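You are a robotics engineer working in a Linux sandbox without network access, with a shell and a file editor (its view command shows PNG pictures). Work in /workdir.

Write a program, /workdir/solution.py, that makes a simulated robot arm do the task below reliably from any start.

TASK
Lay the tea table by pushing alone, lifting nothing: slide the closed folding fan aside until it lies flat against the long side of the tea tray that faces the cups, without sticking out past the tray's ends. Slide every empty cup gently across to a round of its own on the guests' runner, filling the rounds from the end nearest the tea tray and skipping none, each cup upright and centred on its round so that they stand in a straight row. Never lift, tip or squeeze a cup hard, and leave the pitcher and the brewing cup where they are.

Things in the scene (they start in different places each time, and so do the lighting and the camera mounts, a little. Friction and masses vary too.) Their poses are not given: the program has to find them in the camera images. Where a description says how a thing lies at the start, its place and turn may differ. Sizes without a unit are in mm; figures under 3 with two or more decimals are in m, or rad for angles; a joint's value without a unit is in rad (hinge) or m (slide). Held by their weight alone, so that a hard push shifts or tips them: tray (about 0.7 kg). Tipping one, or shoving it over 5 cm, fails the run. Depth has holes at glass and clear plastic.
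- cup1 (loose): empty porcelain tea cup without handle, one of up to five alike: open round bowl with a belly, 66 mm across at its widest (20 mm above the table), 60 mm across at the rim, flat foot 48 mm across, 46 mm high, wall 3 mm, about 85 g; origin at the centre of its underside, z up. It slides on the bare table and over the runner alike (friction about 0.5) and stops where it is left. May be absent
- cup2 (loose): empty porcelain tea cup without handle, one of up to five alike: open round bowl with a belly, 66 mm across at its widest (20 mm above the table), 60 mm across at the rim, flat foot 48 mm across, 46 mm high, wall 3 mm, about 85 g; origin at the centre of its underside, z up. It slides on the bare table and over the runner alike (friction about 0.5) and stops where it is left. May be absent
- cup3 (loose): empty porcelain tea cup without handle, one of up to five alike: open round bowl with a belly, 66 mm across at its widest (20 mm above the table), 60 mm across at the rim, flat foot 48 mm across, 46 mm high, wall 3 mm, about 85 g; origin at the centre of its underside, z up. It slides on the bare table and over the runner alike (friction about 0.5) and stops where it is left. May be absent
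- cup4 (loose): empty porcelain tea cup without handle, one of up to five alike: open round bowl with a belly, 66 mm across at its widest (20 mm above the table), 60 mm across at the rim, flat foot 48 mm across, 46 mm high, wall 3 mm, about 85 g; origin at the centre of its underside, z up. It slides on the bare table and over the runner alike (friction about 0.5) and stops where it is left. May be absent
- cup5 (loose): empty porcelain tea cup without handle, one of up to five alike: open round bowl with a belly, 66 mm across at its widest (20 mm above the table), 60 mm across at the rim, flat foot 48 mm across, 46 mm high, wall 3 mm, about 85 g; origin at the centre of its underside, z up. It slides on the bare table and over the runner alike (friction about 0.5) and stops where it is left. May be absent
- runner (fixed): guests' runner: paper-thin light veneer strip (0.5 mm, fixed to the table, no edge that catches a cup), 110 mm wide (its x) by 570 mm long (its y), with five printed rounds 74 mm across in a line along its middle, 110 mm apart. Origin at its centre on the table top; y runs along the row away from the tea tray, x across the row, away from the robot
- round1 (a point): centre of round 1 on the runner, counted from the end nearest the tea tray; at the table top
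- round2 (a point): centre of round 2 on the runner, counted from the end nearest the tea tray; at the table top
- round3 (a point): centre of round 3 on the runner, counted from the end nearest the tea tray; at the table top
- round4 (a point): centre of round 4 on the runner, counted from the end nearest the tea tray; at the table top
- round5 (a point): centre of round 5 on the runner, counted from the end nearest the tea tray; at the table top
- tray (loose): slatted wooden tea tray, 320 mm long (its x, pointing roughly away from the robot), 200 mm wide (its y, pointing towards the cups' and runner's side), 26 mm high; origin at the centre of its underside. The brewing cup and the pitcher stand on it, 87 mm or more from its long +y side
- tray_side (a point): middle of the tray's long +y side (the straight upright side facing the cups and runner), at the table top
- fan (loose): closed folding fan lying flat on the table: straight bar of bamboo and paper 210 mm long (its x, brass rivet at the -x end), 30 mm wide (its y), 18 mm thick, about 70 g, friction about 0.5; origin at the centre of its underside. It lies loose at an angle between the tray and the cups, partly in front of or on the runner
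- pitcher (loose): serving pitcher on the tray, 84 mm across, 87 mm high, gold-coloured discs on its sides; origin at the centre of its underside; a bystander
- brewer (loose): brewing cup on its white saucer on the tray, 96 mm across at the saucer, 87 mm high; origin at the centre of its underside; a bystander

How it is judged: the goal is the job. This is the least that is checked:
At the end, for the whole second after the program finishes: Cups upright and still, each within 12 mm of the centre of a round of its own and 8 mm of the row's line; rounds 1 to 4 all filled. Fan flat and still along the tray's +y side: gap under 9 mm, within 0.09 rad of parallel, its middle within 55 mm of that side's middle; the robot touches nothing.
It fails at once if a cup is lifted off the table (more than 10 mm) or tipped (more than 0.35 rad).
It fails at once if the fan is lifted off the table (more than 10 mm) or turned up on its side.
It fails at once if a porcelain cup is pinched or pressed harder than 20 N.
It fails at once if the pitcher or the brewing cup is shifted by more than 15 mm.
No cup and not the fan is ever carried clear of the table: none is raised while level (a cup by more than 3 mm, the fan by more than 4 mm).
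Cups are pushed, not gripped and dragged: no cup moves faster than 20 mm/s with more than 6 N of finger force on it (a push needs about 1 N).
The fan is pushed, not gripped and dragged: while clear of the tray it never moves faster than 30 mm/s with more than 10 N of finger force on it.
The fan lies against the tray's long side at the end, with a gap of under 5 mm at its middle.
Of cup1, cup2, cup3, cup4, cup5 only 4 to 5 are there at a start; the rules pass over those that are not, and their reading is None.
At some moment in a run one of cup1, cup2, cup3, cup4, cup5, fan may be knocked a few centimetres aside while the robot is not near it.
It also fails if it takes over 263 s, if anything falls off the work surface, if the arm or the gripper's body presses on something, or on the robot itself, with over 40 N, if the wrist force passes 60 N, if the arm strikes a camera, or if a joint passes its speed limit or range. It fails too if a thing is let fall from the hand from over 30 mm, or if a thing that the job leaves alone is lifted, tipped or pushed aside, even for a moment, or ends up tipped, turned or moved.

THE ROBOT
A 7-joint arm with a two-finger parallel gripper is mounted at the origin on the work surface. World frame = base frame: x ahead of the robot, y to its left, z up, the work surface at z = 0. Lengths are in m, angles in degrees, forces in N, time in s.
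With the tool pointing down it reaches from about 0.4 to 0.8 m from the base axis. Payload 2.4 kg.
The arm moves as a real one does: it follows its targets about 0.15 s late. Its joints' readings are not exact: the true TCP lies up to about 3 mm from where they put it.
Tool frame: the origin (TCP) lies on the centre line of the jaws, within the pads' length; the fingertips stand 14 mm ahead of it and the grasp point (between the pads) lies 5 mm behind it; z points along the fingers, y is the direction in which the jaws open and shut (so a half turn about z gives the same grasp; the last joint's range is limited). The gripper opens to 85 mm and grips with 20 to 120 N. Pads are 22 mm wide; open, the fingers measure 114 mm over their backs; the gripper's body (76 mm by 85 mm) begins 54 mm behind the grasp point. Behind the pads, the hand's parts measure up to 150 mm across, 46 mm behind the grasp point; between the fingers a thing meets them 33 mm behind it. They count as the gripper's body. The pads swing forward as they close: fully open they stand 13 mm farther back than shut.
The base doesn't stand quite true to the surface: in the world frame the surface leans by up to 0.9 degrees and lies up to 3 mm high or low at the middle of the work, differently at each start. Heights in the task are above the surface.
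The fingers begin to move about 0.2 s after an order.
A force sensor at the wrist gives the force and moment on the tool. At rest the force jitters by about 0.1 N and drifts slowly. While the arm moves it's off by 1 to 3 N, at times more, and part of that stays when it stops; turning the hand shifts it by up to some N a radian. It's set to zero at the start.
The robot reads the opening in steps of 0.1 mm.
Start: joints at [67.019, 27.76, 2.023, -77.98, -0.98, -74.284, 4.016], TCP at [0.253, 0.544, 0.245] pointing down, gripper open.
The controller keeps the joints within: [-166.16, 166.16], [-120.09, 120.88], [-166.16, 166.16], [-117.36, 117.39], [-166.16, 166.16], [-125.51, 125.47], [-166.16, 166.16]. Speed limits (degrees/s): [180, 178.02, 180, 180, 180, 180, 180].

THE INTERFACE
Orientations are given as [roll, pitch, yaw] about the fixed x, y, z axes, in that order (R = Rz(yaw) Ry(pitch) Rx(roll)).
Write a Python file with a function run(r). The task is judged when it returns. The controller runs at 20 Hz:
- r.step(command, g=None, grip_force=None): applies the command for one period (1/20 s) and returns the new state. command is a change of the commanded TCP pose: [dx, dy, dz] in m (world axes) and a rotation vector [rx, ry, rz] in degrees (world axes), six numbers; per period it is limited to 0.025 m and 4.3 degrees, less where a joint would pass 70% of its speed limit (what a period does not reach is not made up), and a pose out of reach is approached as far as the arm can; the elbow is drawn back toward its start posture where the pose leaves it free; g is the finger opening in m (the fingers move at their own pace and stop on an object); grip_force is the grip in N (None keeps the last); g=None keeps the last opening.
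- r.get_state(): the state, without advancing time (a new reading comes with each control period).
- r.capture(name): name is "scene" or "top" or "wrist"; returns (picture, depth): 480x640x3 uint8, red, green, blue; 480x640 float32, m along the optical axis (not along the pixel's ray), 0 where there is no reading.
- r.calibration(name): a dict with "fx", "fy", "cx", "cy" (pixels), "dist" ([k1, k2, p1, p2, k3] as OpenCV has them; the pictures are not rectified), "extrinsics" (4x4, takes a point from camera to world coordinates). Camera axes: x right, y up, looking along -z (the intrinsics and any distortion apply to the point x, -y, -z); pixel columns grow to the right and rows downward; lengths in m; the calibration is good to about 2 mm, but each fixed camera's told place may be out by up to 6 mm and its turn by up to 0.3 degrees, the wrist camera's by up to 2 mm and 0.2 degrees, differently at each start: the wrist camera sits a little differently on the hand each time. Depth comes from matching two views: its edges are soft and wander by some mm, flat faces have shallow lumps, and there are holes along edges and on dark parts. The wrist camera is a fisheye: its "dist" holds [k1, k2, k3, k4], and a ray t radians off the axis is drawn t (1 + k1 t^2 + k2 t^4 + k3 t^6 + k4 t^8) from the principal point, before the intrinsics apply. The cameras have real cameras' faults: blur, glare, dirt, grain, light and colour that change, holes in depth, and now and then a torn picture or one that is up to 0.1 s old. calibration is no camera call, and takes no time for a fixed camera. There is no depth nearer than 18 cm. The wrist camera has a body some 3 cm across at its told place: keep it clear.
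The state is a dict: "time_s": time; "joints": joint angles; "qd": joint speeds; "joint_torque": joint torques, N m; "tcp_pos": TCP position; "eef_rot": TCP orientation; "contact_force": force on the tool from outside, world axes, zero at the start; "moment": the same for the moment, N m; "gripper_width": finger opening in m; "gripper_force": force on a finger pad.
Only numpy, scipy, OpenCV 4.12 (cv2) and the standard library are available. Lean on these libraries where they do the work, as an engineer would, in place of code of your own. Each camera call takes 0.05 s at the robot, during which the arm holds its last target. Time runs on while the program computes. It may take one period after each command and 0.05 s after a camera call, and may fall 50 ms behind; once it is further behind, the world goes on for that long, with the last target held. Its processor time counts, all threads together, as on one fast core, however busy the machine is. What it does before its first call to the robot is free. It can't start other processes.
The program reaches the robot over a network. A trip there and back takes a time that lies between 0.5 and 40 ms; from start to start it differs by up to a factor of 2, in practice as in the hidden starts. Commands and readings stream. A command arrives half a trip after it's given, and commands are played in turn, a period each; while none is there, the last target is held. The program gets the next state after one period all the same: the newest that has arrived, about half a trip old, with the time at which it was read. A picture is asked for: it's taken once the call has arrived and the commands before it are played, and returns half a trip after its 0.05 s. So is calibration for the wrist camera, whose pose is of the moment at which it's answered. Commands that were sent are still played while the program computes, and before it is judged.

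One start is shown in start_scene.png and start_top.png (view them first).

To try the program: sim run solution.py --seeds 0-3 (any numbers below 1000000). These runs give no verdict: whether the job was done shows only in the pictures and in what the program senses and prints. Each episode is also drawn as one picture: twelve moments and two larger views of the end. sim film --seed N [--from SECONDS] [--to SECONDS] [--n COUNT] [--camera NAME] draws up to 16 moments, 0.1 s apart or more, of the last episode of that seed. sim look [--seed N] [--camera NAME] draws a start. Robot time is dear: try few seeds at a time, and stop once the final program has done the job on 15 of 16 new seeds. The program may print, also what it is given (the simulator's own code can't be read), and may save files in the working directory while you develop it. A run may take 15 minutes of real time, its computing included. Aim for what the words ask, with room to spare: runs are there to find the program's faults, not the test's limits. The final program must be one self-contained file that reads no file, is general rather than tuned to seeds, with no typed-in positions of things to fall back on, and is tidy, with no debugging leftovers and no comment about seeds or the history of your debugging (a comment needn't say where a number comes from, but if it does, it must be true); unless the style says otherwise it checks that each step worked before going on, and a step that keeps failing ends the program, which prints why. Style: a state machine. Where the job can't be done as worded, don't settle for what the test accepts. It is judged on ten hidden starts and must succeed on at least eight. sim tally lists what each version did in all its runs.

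View /workdir/start_scene.png

View /workdir/start_top.png

```bash
cd /workdir; ls -la; sim --help; sim run --help; sim look --help; sim film --help; nproc; python3 -c "import numpy,scipy,cv2;print(numpy.__version__,scipy.__version__,cv2.__version__)"
```

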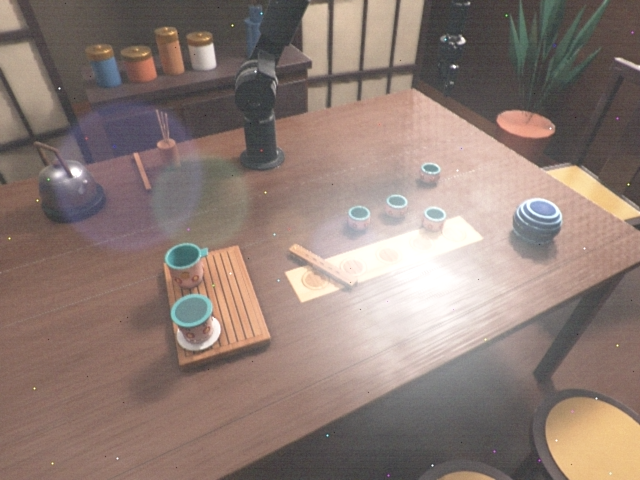

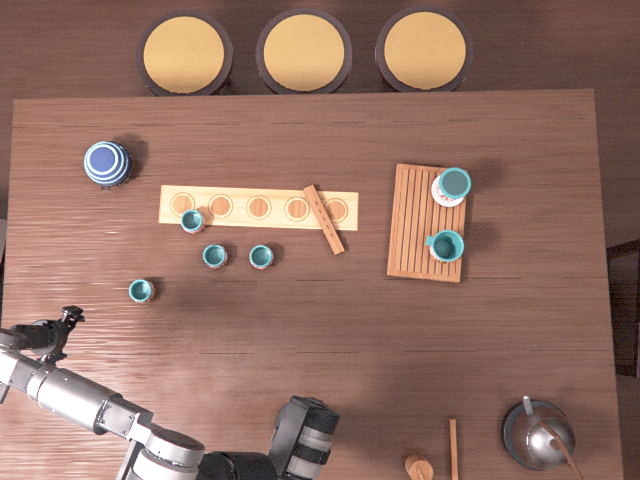

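```text
total 948
drwxr-xr-x  3 agent agent   4096 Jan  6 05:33 .
drwxr-xr-x 23 root  root    4096 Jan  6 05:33 ..
drwxr-xr-x  2 agent agent   4096 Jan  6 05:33 pics
-rw-r--r--  1 agent agent 445610 Jan  1  1970 start_scene.png
-rw-r--r--  1 agent agent 508653 Jan  1  1970 start_top.png
usage: sim [-h] {run,look,film,tally} ...

positional arguments:
  {run,look,film,tally}

options:
  -h, --help            show this help message and exit
usage: sim run [-h] [--seeds SEEDS] [--film] program

positional arguments:
  program

options:
  -h, --help     show this help message and exit
  --seeds SEEDS
  --film
usage: sim look [-h] [--seed SEED] [--camera CAMERA]

options:
  -h, --help       show this help message and exit
  --seed SEED
  --camera CAMERA
usage: sim film [-h] [--seed SEED] [--from START] [--to STOP] [--n N]
                [--camera CAMERA]

options:
  -h, --help       show this help message and exit
  --seed SEED
  --from START
  --to STOP
  --n N
  --camera CAMERA
4
2.3.5 1.16.1 4.12.0
```

```bash
cd /workdir; mkdir -p data; cat > cap.py <<'E'
import numpy as np, pickle, time, os
def run(r):
    d={}
    d['state']=r.get_state()
    for n in ['top','scene','wrist']:
        d[n]=[r.capture(n) for i in range(3 if n!='wrist' else 1)]
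        d[n+'_cal']=r.calibration(n)
    k=len(os.listdir('data'))
    pickle.dump(d,open('data/s%d.pkl'%k,'wb'))
    print(k)
    if k==0:
        print(d['state']); 
        for n in ['top','scene','wrist']: print(d[n+'_cal'])
E
time sim run cap.py --seeds 0-7; ls data pics
```

```text
seed 0: ran (1.7 s)
  peaks (forces smoothed over 0.04 s; joint_speed as a share of its limit): {'wrist_N': 0.02, 'joint_speed': 0.0}
  printed:
    2
seed 1: ran (1.69 s)
  peaks (forces smoothed over 0.04 s; joint_speed as a share of its limit): {'wrist_N': 0.02, 'joint_speed': 0.0}
  printed:
    3
seed 2: ran (1.7 s)
  peaks (forces smoothed over 0.04 s; joint_speed as a share of its limit): {'wrist_N': 0.02, 'joint_speed': 0.0}
  printed:
    1
seed 3: ran (1.71 s)
  peaks (forces smoothed over 0.04 s; joint_speed as a share of its limit): {'wrist_N': 0.02, 'joint_speed': 0.0}
  printed:
    0
    {'time_s': 0.0, 'joints': array([ 67.01709706,  27.81893591,   2.02602942, -78.02877009,
            -0.97467425, -74.28371977,   4.01649074]), 'qd': array([ 0.00720144,  0.08154306, -0.03811548, -0.06472185,  0.01041915,
           -0.12769745,  0.02064885]), 'joint_torque': array([ 4.72222151e-01, -3.53825131e+01, -1.38639547e+00,  1.41425116e+01,
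           -5.82211625e-01,  7.29545374e-03,  4.18908026e-02]), 'tcp_pos': array([0.25253695, 0.54382851, 0.24429977]), 'eef_rot': array([1.79999684e+02, 1.14683732e-01, 6.50934747e+01]), 'contact_force': array([0., 0., 0.]), 'moment': array([-0.00419503, -0.00583184, -0.0089179 ]), 'gripper_force': 0.0, 'gripper_width': 0.085396}
    {'fx': 604.8, 'fy': 604.8, 'cx': 310.6, 'cy': 247.8, 'dist': array([0.0177, 0.    , 0.    , 0.    , 0.    ]), 'extrinsics': array([[ 0.02332253,  0.98965309, -0.14157269,  0.24509323],
           [-0.99970376,  0.02210102, -0.01019464, -0.04226887],
           [-0.00696025,  0.14176852,  0.98987537,  1.71901923],
           [ 0.        ,  0.        ,  0.        ,  1.        ]])}
    {'fx': 433.96, 'fy': 433.46, 'cx': 319.92, 'cy': 238.35, 'dist': array([-0.05389,  0.05909, -0.00084,  0.00067, -0.01916]), 'extrinsics': array([[ 0.44598857, -0.62273512,  0.64288037,  1.27520405],
           [ 0.8950236 ,  0.3061308 , -0.32437123, -0.43731321],
           [ 0.00519187,  0.72005896,  0.69389347,  0.8634269 ],
           [ 0.        ,  0.        ,  0.        ,  1.        ]])}
    {'fx': 247.03200000000004, 'fy': 247.12800000000004, 'cx': 319.044, 'cy': 241.42800000000003, 'dist': array([-0.02242,  0.00425, -0.00316,  0.00027]), 'extrinsics': array([[ 9.06797208e-01,  4.00319575e-01,  1.32147881e-01,
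             2.89713021e-01],
           [-4.21566711e-01,  8.60664251e-01,  2.85549567e-01,
             6.15329902e-01],
           [ 5.76124352e-04, -3.14644697e-01,  9.49209346e-01,
             3.71767828e-01],
           [ 0.00000000e+00,  0.00000000e+00,  0.00000000e+00,
             1.00000000e+00]])}
seed 4: ran (1.71 s)
  peaks (forces smoothed over 0.04 s; joint_speed as a share of its limit): {'wrist_N': 0.02, 'joint_speed': 0.0}
  printed:
    5
seed 5: ran (1.71 s)
  peaks (forces smoothed over 0.04 s; joint_speed as a share of its limit): {'wrist_N': 0.02, 'joint_speed': 0.0}
  printed:
    7
seed 6: ran (1.71 s)
  peaks (forces smoothed over 0.04 s; joint_speed as a share of its limit): {'wrist_N': 0.02, 'joint_speed': 0.0}
  printed:
    6
seed 7: ran (1.71 s)
  peaks (forces smoothed over 0.04 s; joint_speed as a share of its limit): {'wrist_N': 0.02, 'joint_speed': 0.0}
  printed:
    4
8 run
data:
s0.pkl
s1.pkl
s2.pkl
s3.pkl
s4.pkl
s5.pkl
s6.pkl
s7.pkl

pics:

real	0m18.233s
user	0m0.030s
sys	0m0.011s
```

```bash
cd /workdir; cat > v.py <<'E'
import numpy as np, pickle, cv2
D=[pickle.load(open(f'data/s{k}.pkl','rb')) for k in range(8)]
for n in ['top','scene','wrist']:
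    im=[d[n][0][0][...,::-1] for d in D]
    cv2.imwrite(f'm_{n}.png',np.vstack([np.hstack(im[0:3]),np.hstack(im[3:6]),np.hstack(im[6:8]+[cv2.applyColorMap(np.clip((D[7][n][0][1]-{'top':1.55,'scene':.6,'wrist':.2}[n])/{'top':.3,'scene':1.5,'wrist':.5}[n]*255,0,255).astype(np.uint8),2)])]))
for d in D: print(d['top_cal']['extrinsics'][:3,3],d['top_cal']['fx'],d['scene_cal']['extrinsics'][:3,3])
E
python3 v.py
```

View /workdir/m_top.png

View /workdir/m_wrist.png

View /workdir/m_scene.png

```text
[ 0.24509323 -0.04226887  1.71901923] 604.8 [ 1.27520405 -0.43731321  0.8634269 ]
[ 0.25315823 -0.03597074  1.72291459] 604.8 [ 1.28652066 -0.42704249  0.85202088]
[ 0.26422621 -0.05975679  1.70028282] 604.8 [ 1.26969944 -0.43157986  0.86798972]
[ 0.26765208 -0.03357406  1.72159042] 604.8 [ 1.28251051 -0.44505485  0.82091484]
[ 0.23111362 -0.06515033  1.70212021] 604.8 [ 1.25787076 -0.45162323  0.83152681]
[ 0.26253483 -0.04352773  1.72726935] 604.8 [ 1.29310249 -0.40625783  0.85244784]
[ 0.30172429 -0.05361606  1.71675661] 604.8 [ 1.28030754 -0.43235694  0.85438538]
[ 0.25670613 -0.04518028  1.70903408] 604.8 [ 1.27603427 -0.44749838  0.84834518]
```

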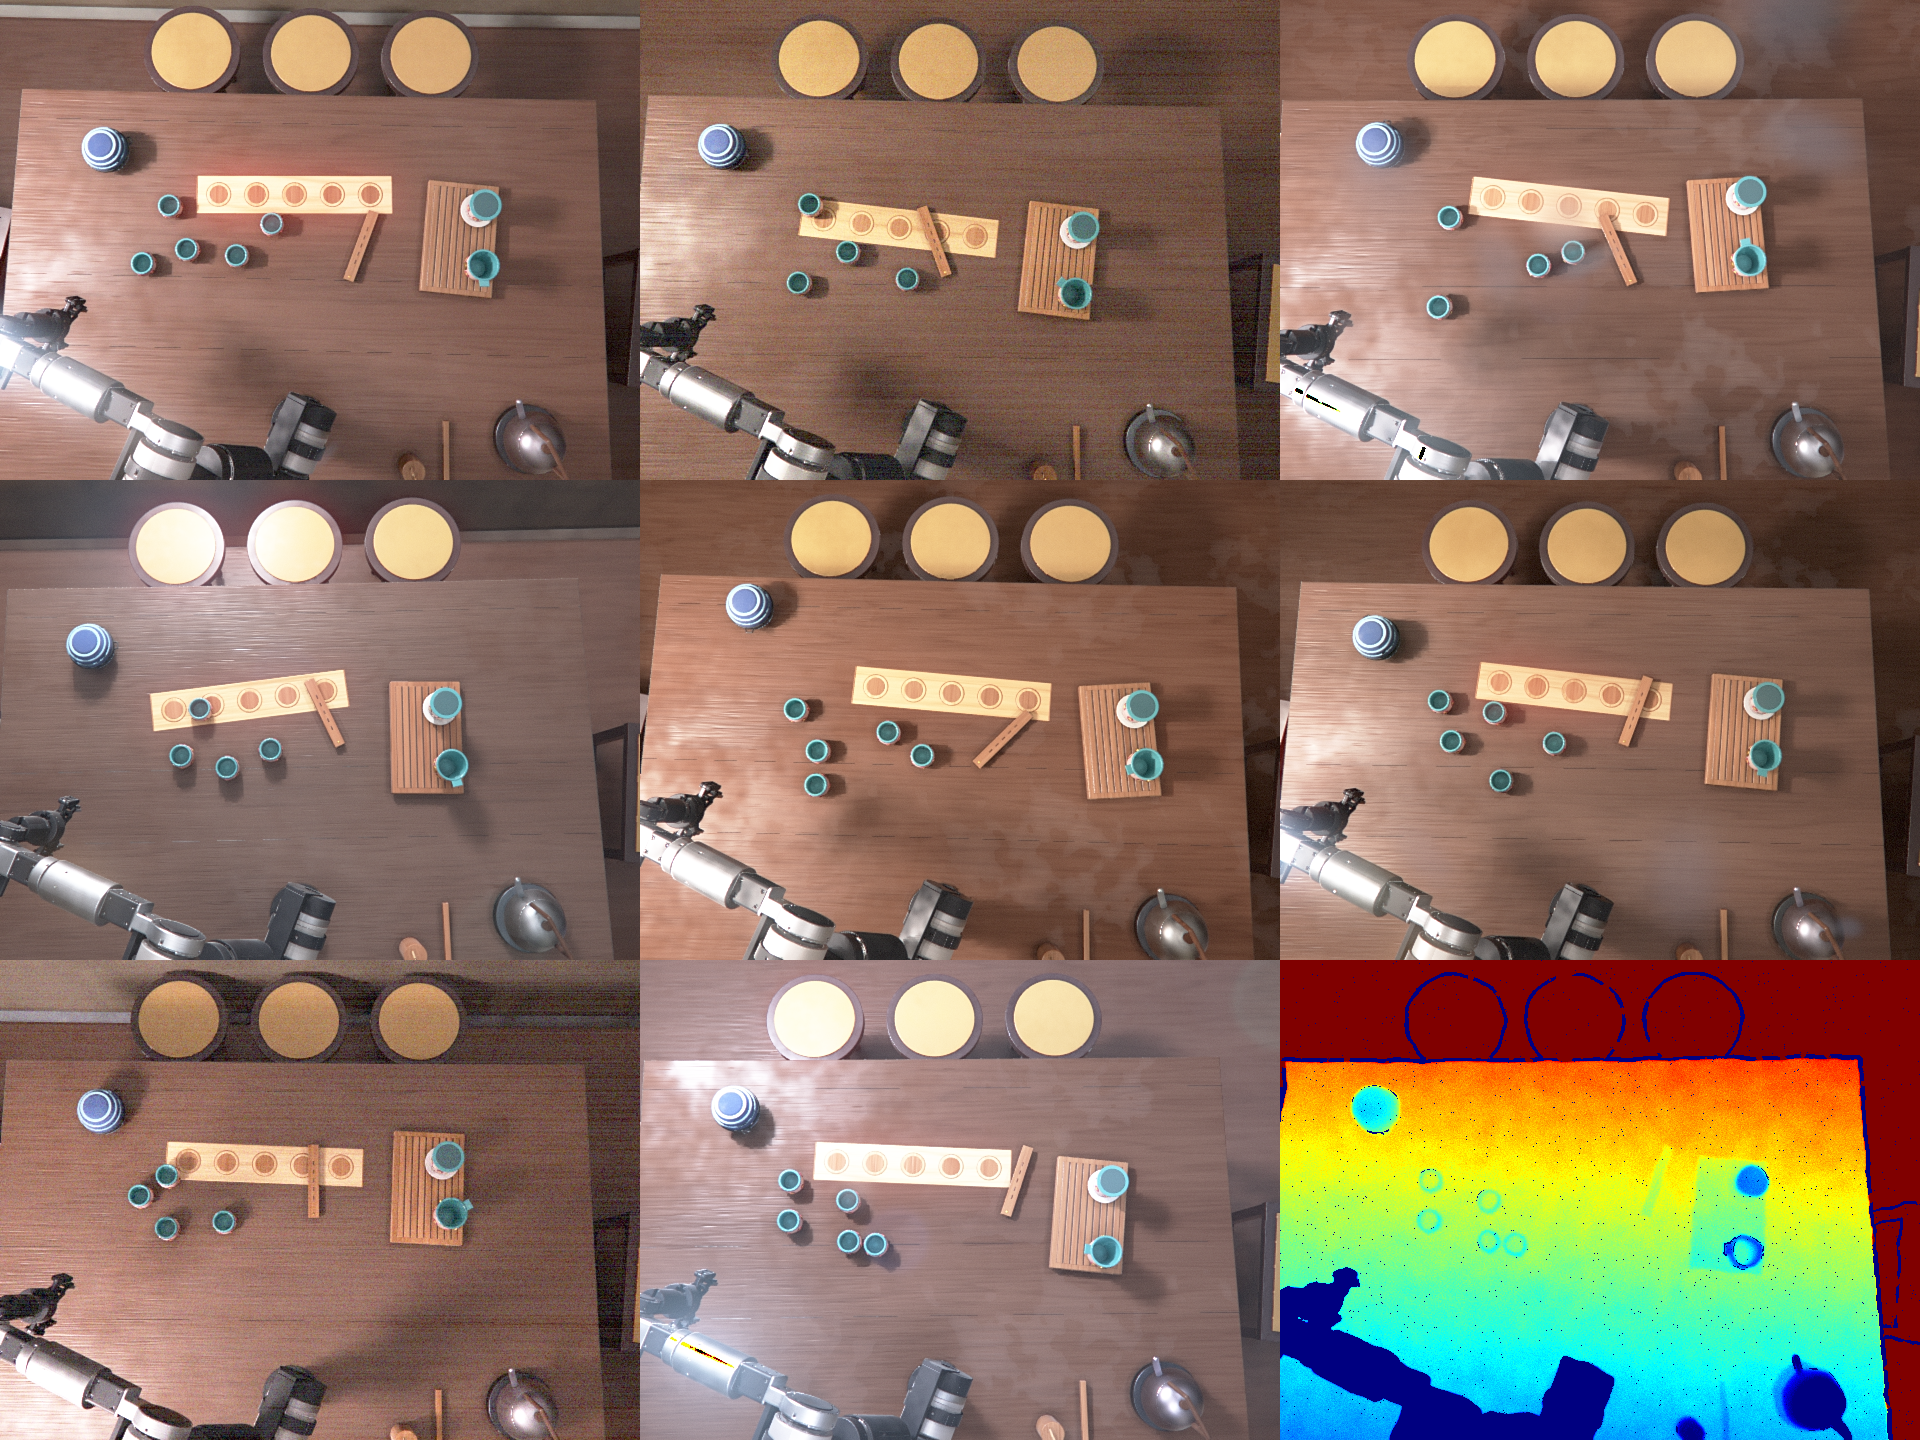

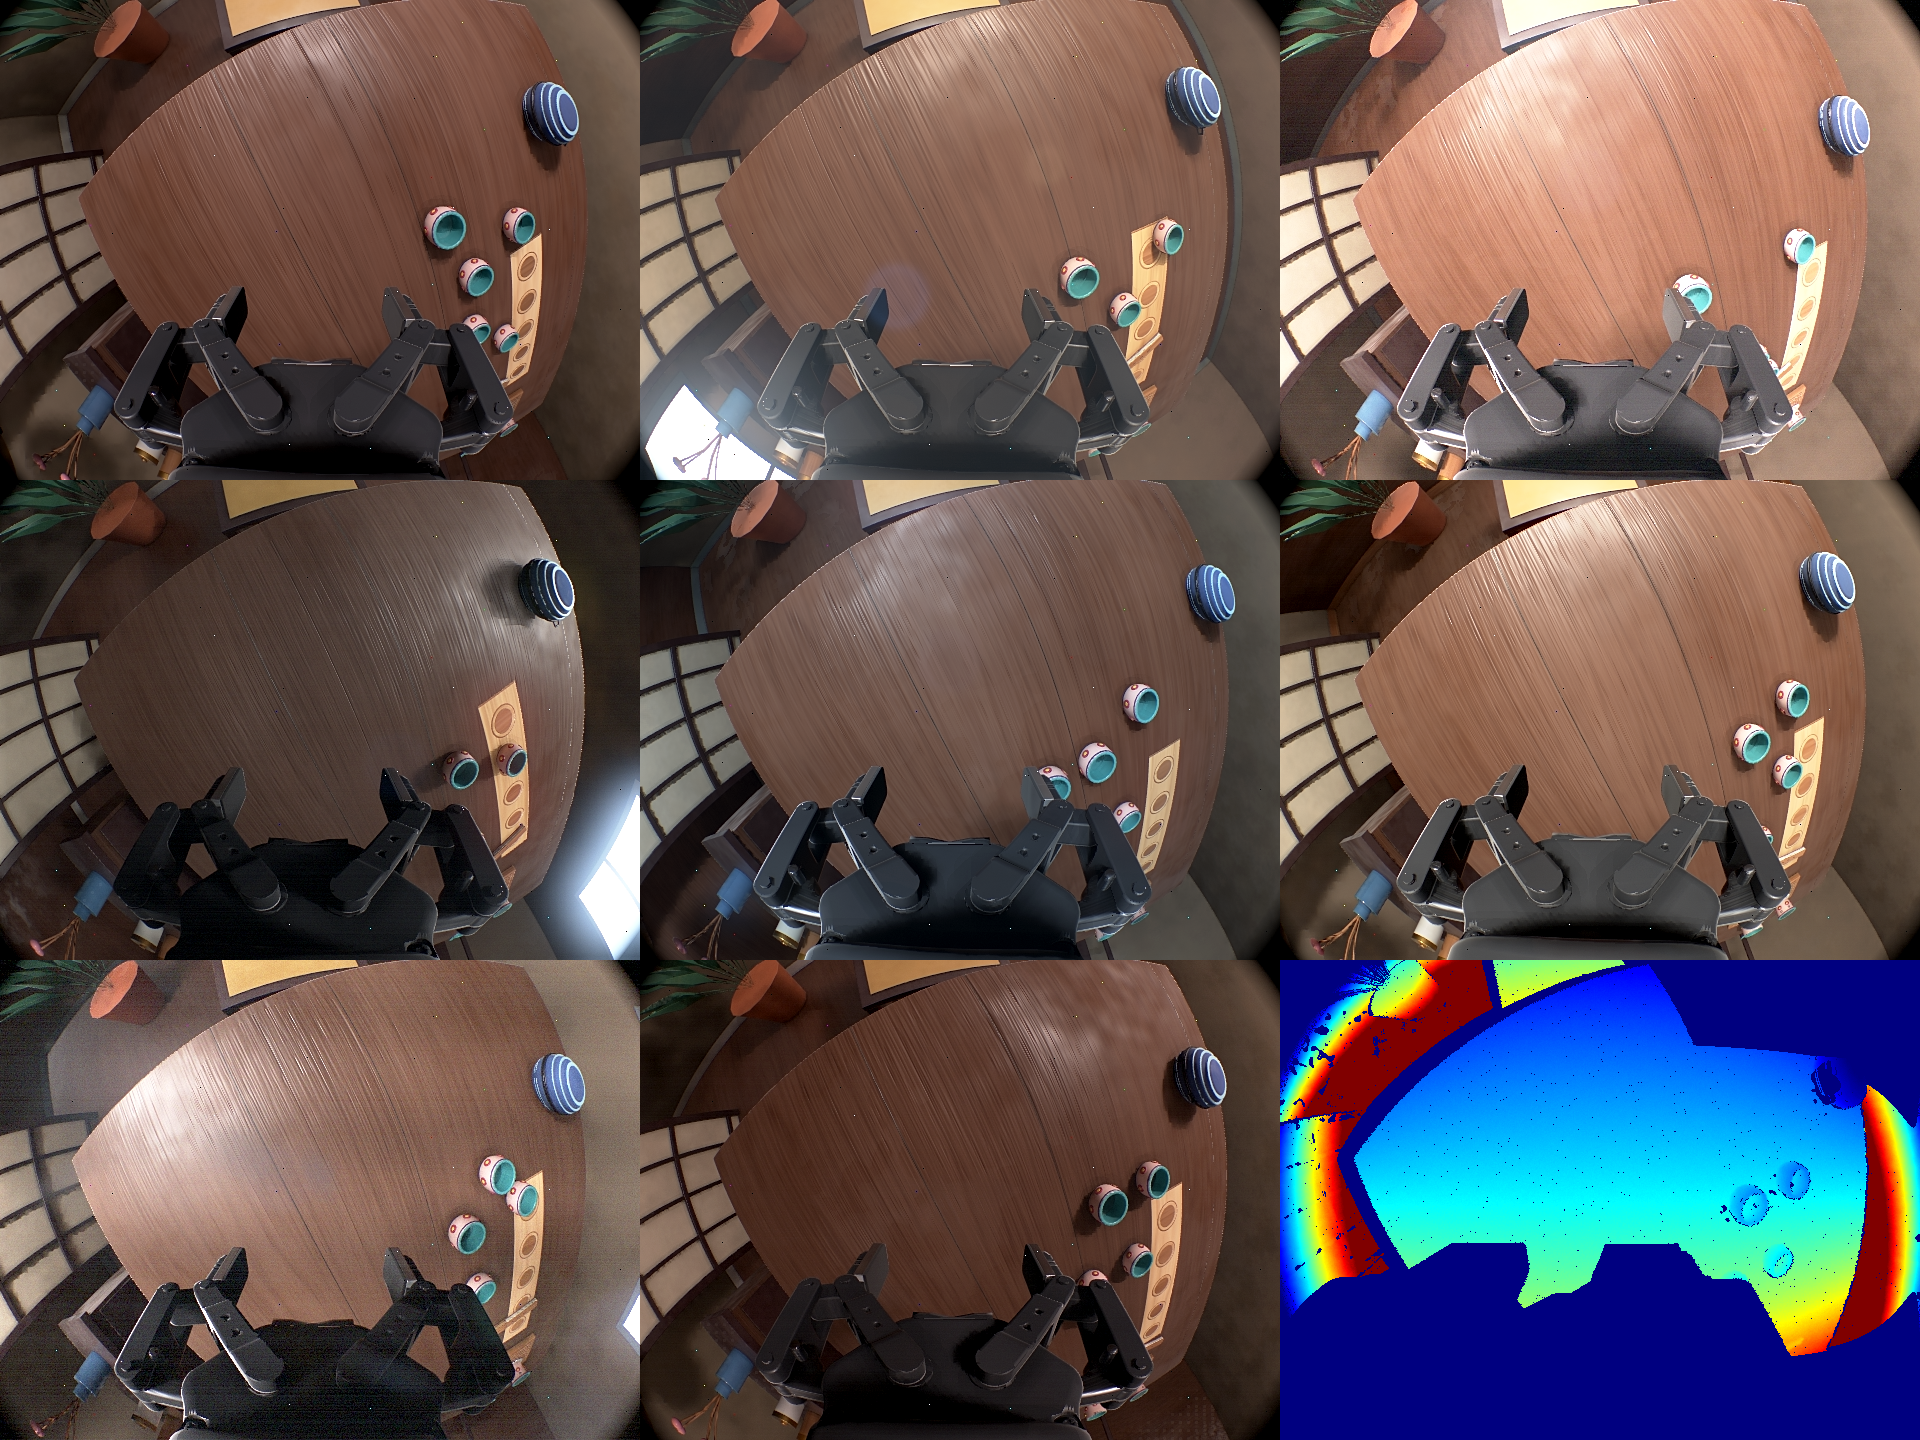

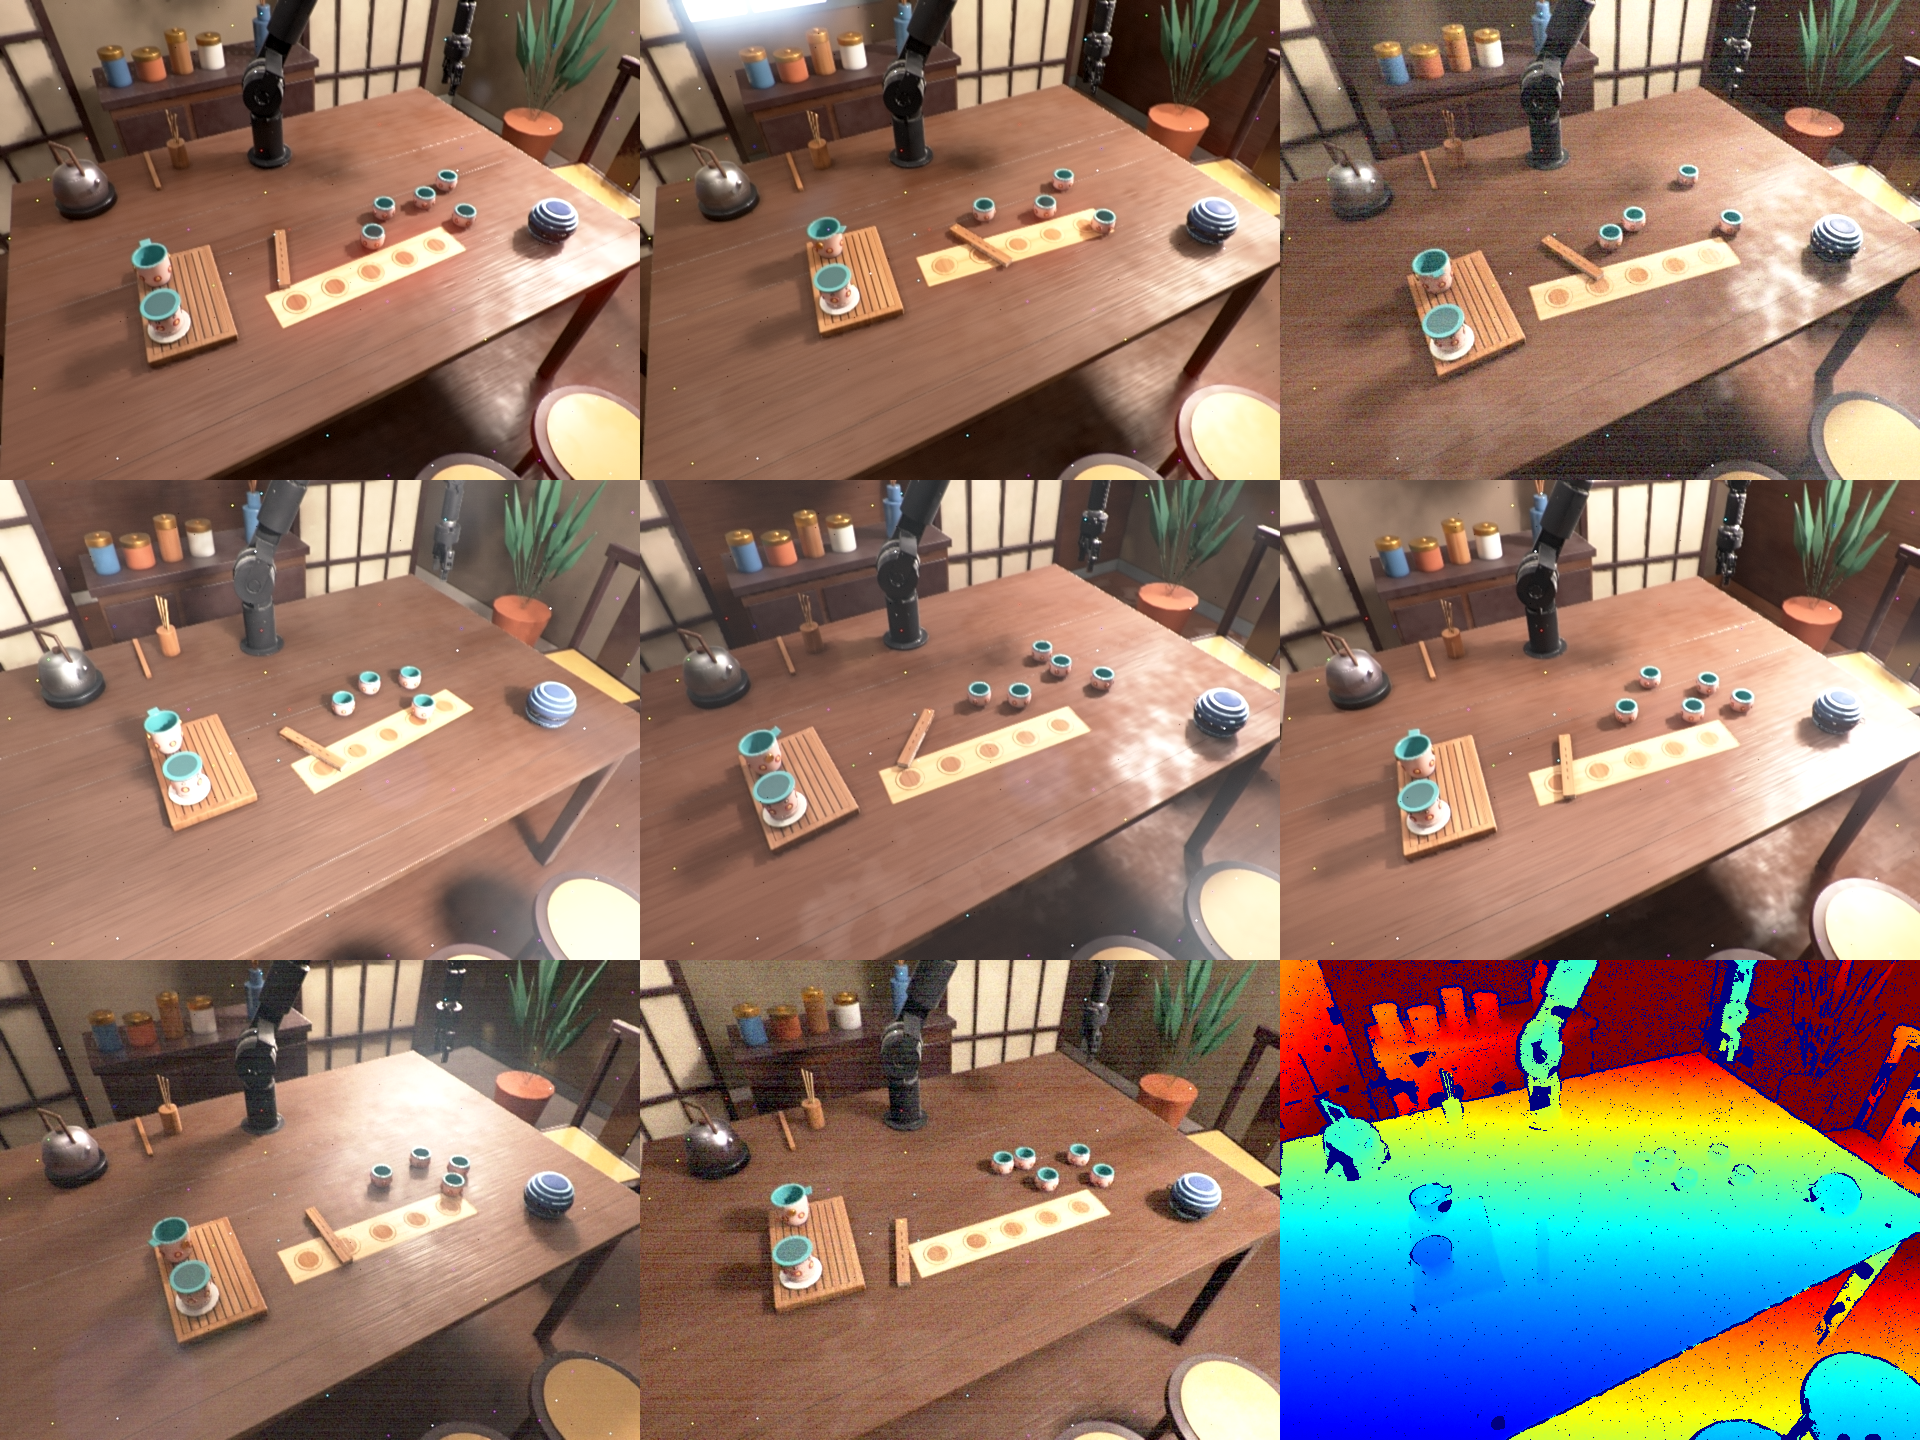

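```bash
cd /workdir; mkdir -p d2; cat > cap2.py <<'E'
import numpy as np, pickle, time, os
from scipy.spatial.transform import Rotation as Ro
def run(r):
    d={'views':[], 'log':[]}
    s=r.get_state()
    cur={'p':s['tcp_pos'].copy(),'yaw':s['eef_rot'][2]}
    def step(dp,dy=0,g=None):
        s=r.step([*dp,0,0,dy],g); cur['p']=cur['p']+dp; cur['yaw']+=dy
        d['log'].append((s,cur['p'].copy(),cur['yaw'])); return s
    def go(p,yaw,g=None,v=.3):
        dp=np.array(p)-cur['p']; dy=yaw-cur['yaw']
        n=int(max(np.linalg.norm(dp)/v,abs(dy)/50,.3)*1.5*20)+1
        t=np.linspace(0,1,n+1); u=np.diff(t*t*(3-2*t))
        for k in u: step(dp*k,dy*k,g)
        for i in range(10): s=step(np.zeros(3))
        print(round(s['time_s'],2),(s['tcp_pos']-cur['p']).round(4),s['eef_rot'].round(2),s['joints'].round(0),s['contact_force'].round(2),s['gripper_width'])
    def snap(n,k=2):
        d['views'].append((n,[r.capture(n) for i in range(k)],r.calibration(n),r.get_state()))
    snap('top',3)
    go([.42,.08,.30],0,0.0); snap('wrist'); snap('top',1)
    go([.48,.2,.2],0,0.036); snap('wrist')
    go([.55,-.05,.15],-90,0.085); snap('wrist')
    go([.50,.1,.10],0,0.036); snap('wrist')
    go([.42,-.08,.10],0,0.036)
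    go([.42,-.08,.032],0,0.036); snap('wrist'); snap('scene',1)
    f0=r.get_state()['contact_force']
    for i in range(120):
        s=step(np.array([0,0,-.0003]))
        if s['contact_force'][2]-f0[2]>4: break
    print('touch',s['tcp_pos'],cur['p'],[round(l[0]['contact_force'][2],1) for l in d['log'][-12:]])
    for i in range(8): s=step(np.zeros(3))
    print(s['tcp_pos'],s['contact_force'])
    go([.42,-.08,.10],0,0.036)
    k=len(os.listdir('d2'))
    pickle.dump(d,open('d2/s%d.pkl'%k,'wb'))
    print(k)
E
time sim run cap2.py --seeds 0-3; ls pics
```

```text
seed 0: ran (20.05 s)
  peaks (forces smoothed over 0.04 s; joint_speed as a share of its limit): {'wrist_N': 17.36, 'joint_speed': 0.2}
  printed:
    3.17 [0.0006 0.0008 0.0012] [-1.7997e+02 -3.0000e-02  3.0000e-02] [ 33.   8. -20. -97.   3. -75.  13.] [ 2.82 -2.57 -0.45] 0.0
    4.69 [0.0004 0.0007 0.0013] [-1.7997e+02 -3.0000e-02  1.0000e-02] [ 33.  22.  -9. -94.   4. -64.  23.] [ 2.48 -2.79 -0.09] 0.035963999999999996
    8.07 [0.0005 0.0005 0.001 ] [-1.7998e+02  1.0000e-02 -8.9990e+01] [  9.  31. -15. -90.   9. -60.  82.] [ 0.25 -6.82 -0.06] 0.084952
    11.39 [-0.0001  0.0003  0.0008] [1.7998e+02 3.0000e-02 3.0000e-02] [  12.   26.    4. -104.   -3.  -50.   17.] [ 2.54 -2.69 -0.2 ] 0.035963999999999996
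    13.02 [0.0002 0.0001 0.0011] [-1.8e+02 -1.0e-02 -3.0e-02] [  -1.   19.   -6. -115.    3.  -46.   -8.] [ 3.09 -2.7  -0.06] 0.035963999999999996
    14.02 [0.0005 0.0003 0.0015] [-1.8e+02 -6.0e-02 -0.0e+00] [   1.   28.   -9. -117.    7.  -36.  -12.] [ 2.75 -2.51  0.1 ] 0.035963999999999996
    touch [ 0.42020486 -0.07967524  0.01509899] [ 0.42   -0.08    0.0131] [np.float64(-0.3), np.float64(-0.2), np.float64(-0.0), np.float64(-0.2), np.float64(-0.1), np.float64(0.2), np.float64(0.3), np.float64(0.2), np.float64(-0.0), np.float64(0.1), np.float64(-0.1), np.float64(11.1)]
    [ 0.42021605 -0.07967072  0.01504171] [ 0.61416888 -1.43952588 17.11372222]
    18.74 [-0.0004  0.0005 -0.0001] [-1.7999e+02  1.3000e-01 -0.0000e+00] [   4.   21.  -12. -114.    6.  -46.  -11.] [ 2.75 -2.59  0.08] 0.035963999999999996
    1
seed 1: ran (20.15 s)
  peaks (forces smoothed over 0.04 s; joint_speed as a share of its limit): {'wrist_N': 16.51, 'joint_speed': 0.2}
  printed:
    3.17 [0.0005 0.0005 0.0002] [-1.7997e+02 -3.0000e-02  3.0000e-02] [ 33.   8. -20. -97.   3. -75.  13.] [-2.72  0.06  0.02] 0.0
    4.69 [0.0003 0.0004 0.0004] [-1.7997e+02 -3.0000e-02  1.0000e-02] [ 33.  23.  -9. -94.   4. -64.  23.] [-2.65 -0.33 -0.19] 0.035963999999999996
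    8.07 [0.0004 0.0002 0.0001] [-1.7999e+02  1.0000e-02 -8.9990e+01] [  9.  31. -15. -90.   9. -60.  82.] [-3.41  3.3   0.19] 0.084952
    11.39 [-0.0002 -0.0001 -0.0001] [1.7998e+02 3.0000e-02 3.0000e-02] [  12.   26.    4. -104.   -3.  -50.   17.] [-2.21 -0.16 -0.09] 0.035963999999999996
    13.02 [ 0.0001 -0.0002  0.0001] [-1.8e+02 -1.0e-02 -4.0e-02] [  -1.   19.   -6. -115.    3.  -46.   -9.] [-2.52 -0.17  0.1 ] 0.035963999999999996
    14.02 [ 0.0004 -0.      0.0005] [-1.8e+02 -6.0e-02 -0.0e+00] [   1.   28.   -9. -117.    7.  -36.  -13.] [-2.46  0.1  -0.31] 0.035963999999999996
    touch [ 0.42008873 -0.08003251  0.0135224 ] [ 0.42   -0.08    0.0125] [np.float64(0.2), np.float64(0.4), np.float64(0.3), np.float64(0.1), np.float64(0.1), np.float64(0.1), np.float64(0.0), np.float64(-0.0), np.float64(0.1), np.float64(-0.3), np.float64(-0.1), np.float64(8.7)]
    [ 0.42008895 -0.08004214  0.01346514] [-4.56992233  1.77372052 16.38400757]
    18.84 [-0.0005  0.0002 -0.001 ] [-1.7999e+02  1.3000e-01 -0.0000e+00] [   4.   21.  -12. -114.    6.  -46.  -12.] [-2.39  0.02 -0.12] 0.035963999999999996
    0
seed 2: ran (20.67 s)
  peaks (forces smoothed over 0.04 s; joint_speed as a share of its limit): {'wrist_N': 18.3, 'joint_speed': 0.2}
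  printed:
    3.17 [0.0006 0.0008 0.0012] [-1.7997e+02 -3.0000e-02  3.0000e-02] [ 33.   8. -20. -97.   3. -75.  13.] [-0.61 -0.58 -0.08] 0.0
    4.7 [0.0004 0.0007 0.0013] [-1.7997e+02 -3.0000e-02  1.0000e-02] [ 33.  22.  -9. -94.   4. -64.  23.] [-0.65 -0.7   0.41] 0.035963999999999996
    8.07 [0.0005 0.0005 0.001 ] [-1.7999e+02  1.0000e-02 -8.9990e+01] [  9.  31. -15. -90.   9. -60.  82.] [-1.73  0.34  0.16] 0.084952
    11.4 [-0.0001  0.0003  0.0008] [1.7998e+02 3.0000e-02 3.0000e-02] [  12.   26.    4. -104.   -3.  -50.   17.] [-0.72 -0.76  0.19] 0.035963999999999996
    13.03 [0.0002 0.0001 0.0011] [-1.8e+02 -1.0e-02 -3.0e-02] [  -1.   19.   -6. -115.    3.  -46.   -8.] [-0.83 -0.66  0.23] 0.035963999999999996
    14.03 [0.0005 0.0003 0.0015] [-1.8e+02 -6.0e-02 -0.0e+00] [   1.   28.   -9. -117.    7.  -36.  -12.] [-0.6  -0.6  -0.22] 0.035963999999999996
    touch [ 0.42020108 -0.0796752   0.01155242] [ 0.42   -0.08    0.0095] [np.float64(-0.1), np.float64(-0.4), np.float64(-0.3), np.float64(-0.0), np.float64(0.0), np.float64(-0.1), np.float64(-0.2), np.float64(-0.2), np.float64(-0.0), np.float64(0.1), np.float64(1.4), np.float64(11.9)]
    [ 0.42021216 -0.07967278  0.01149287] [-3.03385324  0.79045807 18.22907115]
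    19.36 [-0.0004  0.0004 -0.0001] [-1.7999e+02  1.4000e-01 -2.0000e-02] [   4.   21.  -12. -114.    6.  -46.  -12.] [-0.81 -0.48 -0.33] 0.035963999999999996
    3
seed 3: ran (21.07 s)
  peaks (forces smoothed over 0.04 s; joint_speed as a share of its limit): {'wrist_N': 15.83, 'joint_speed': 0.2}
  printed:
    3.17 [0.0006 0.0008 0.0012] [-1.7997e+02 -3.0000e-02  3.0000e-02] [ 33.   8. -20. -97.   3. -75.  13.] [ 0.2  -0.75 -0.32] 0.0
    4.71 [0.0003 0.0007 0.0013] [-1.7997e+02 -3.0000e-02  1.0000e-02] [ 33.  22.  -9. -94.   4. -64.  23.] [-0.03 -0.72 -0.26] 0.035963999999999996
    8.08 [0.0004 0.0005 0.001 ] [-1.7999e+02  1.0000e-02 -8.9990e+01] [  9.  31. -15. -90.   9. -60.  82.] [-0.69 -1.34 -0.3 ] 0.084952
    11.41 [-0.0001  0.0003  0.0008] [1.7998e+02 3.0000e-02 3.0000e-02] [  12.   26.    4. -104.   -3.  -50.   17.] [ 0.2  -0.82 -0.37] 0.035963999999999996
    13.03 [0.0002 0.0001 0.0011] [-1.8e+02 -1.0e-02 -3.0e-02] [  -1.   19.   -6. -115.    3.  -46.   -8.] [ 0.1  -0.89 -0.4 ] 0.035963999999999996
    14.03 [0.0005 0.0003 0.0015] [-1.8e+02 -6.0e-02 -0.0e+00] [   1.   28.   -9. -117.    7.  -36.  -12.] [-0.1  -0.84 -0.03] 0.035963999999999996
    touch [ 0.42018038 -0.07966467  0.00902124] [ 0.42   -0.08    0.0071] [np.float64(-0.1), np.float64(-0.2), np.float64(-0.2), np.float64(-0.0), np.float64(-0.1), np.float64(-0.1), np.float64(-0.1), np.float64(-0.1), np.float64(0.0), np.float64(-0.1), np.float64(0.1), np.float64(7.4)]
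    [ 0.42018568 -0.07966615  0.00894605] [-1.5625122   0.32260169 15.63962339]
    19.77 [-0.0004  0.0005 -0.0002] [-1.7999e+02  1.4000e-01 -0.0000e+00] [   4.   21.  -13. -114.    6.  -46.  -12.] [ 0.37 -0.94 -0.31] 0.035963999999999996
    2
seed 0 drawn, picture: /workdir/pics/film_12_0.png
seed 1 drawn, picture: /workdir/pics/film_12_1.png
seed 2 drawn, picture: /workdir/pics/film_12_2.png
seed 3 drawn, picture: /workdir/pics/film_12_3.png
4 run
film_12_0.png
film_12_1.png
film_12_2.png
film_12_3.png

real	0m31.922s
user	0m0.030s
sys	0m0.015s
```

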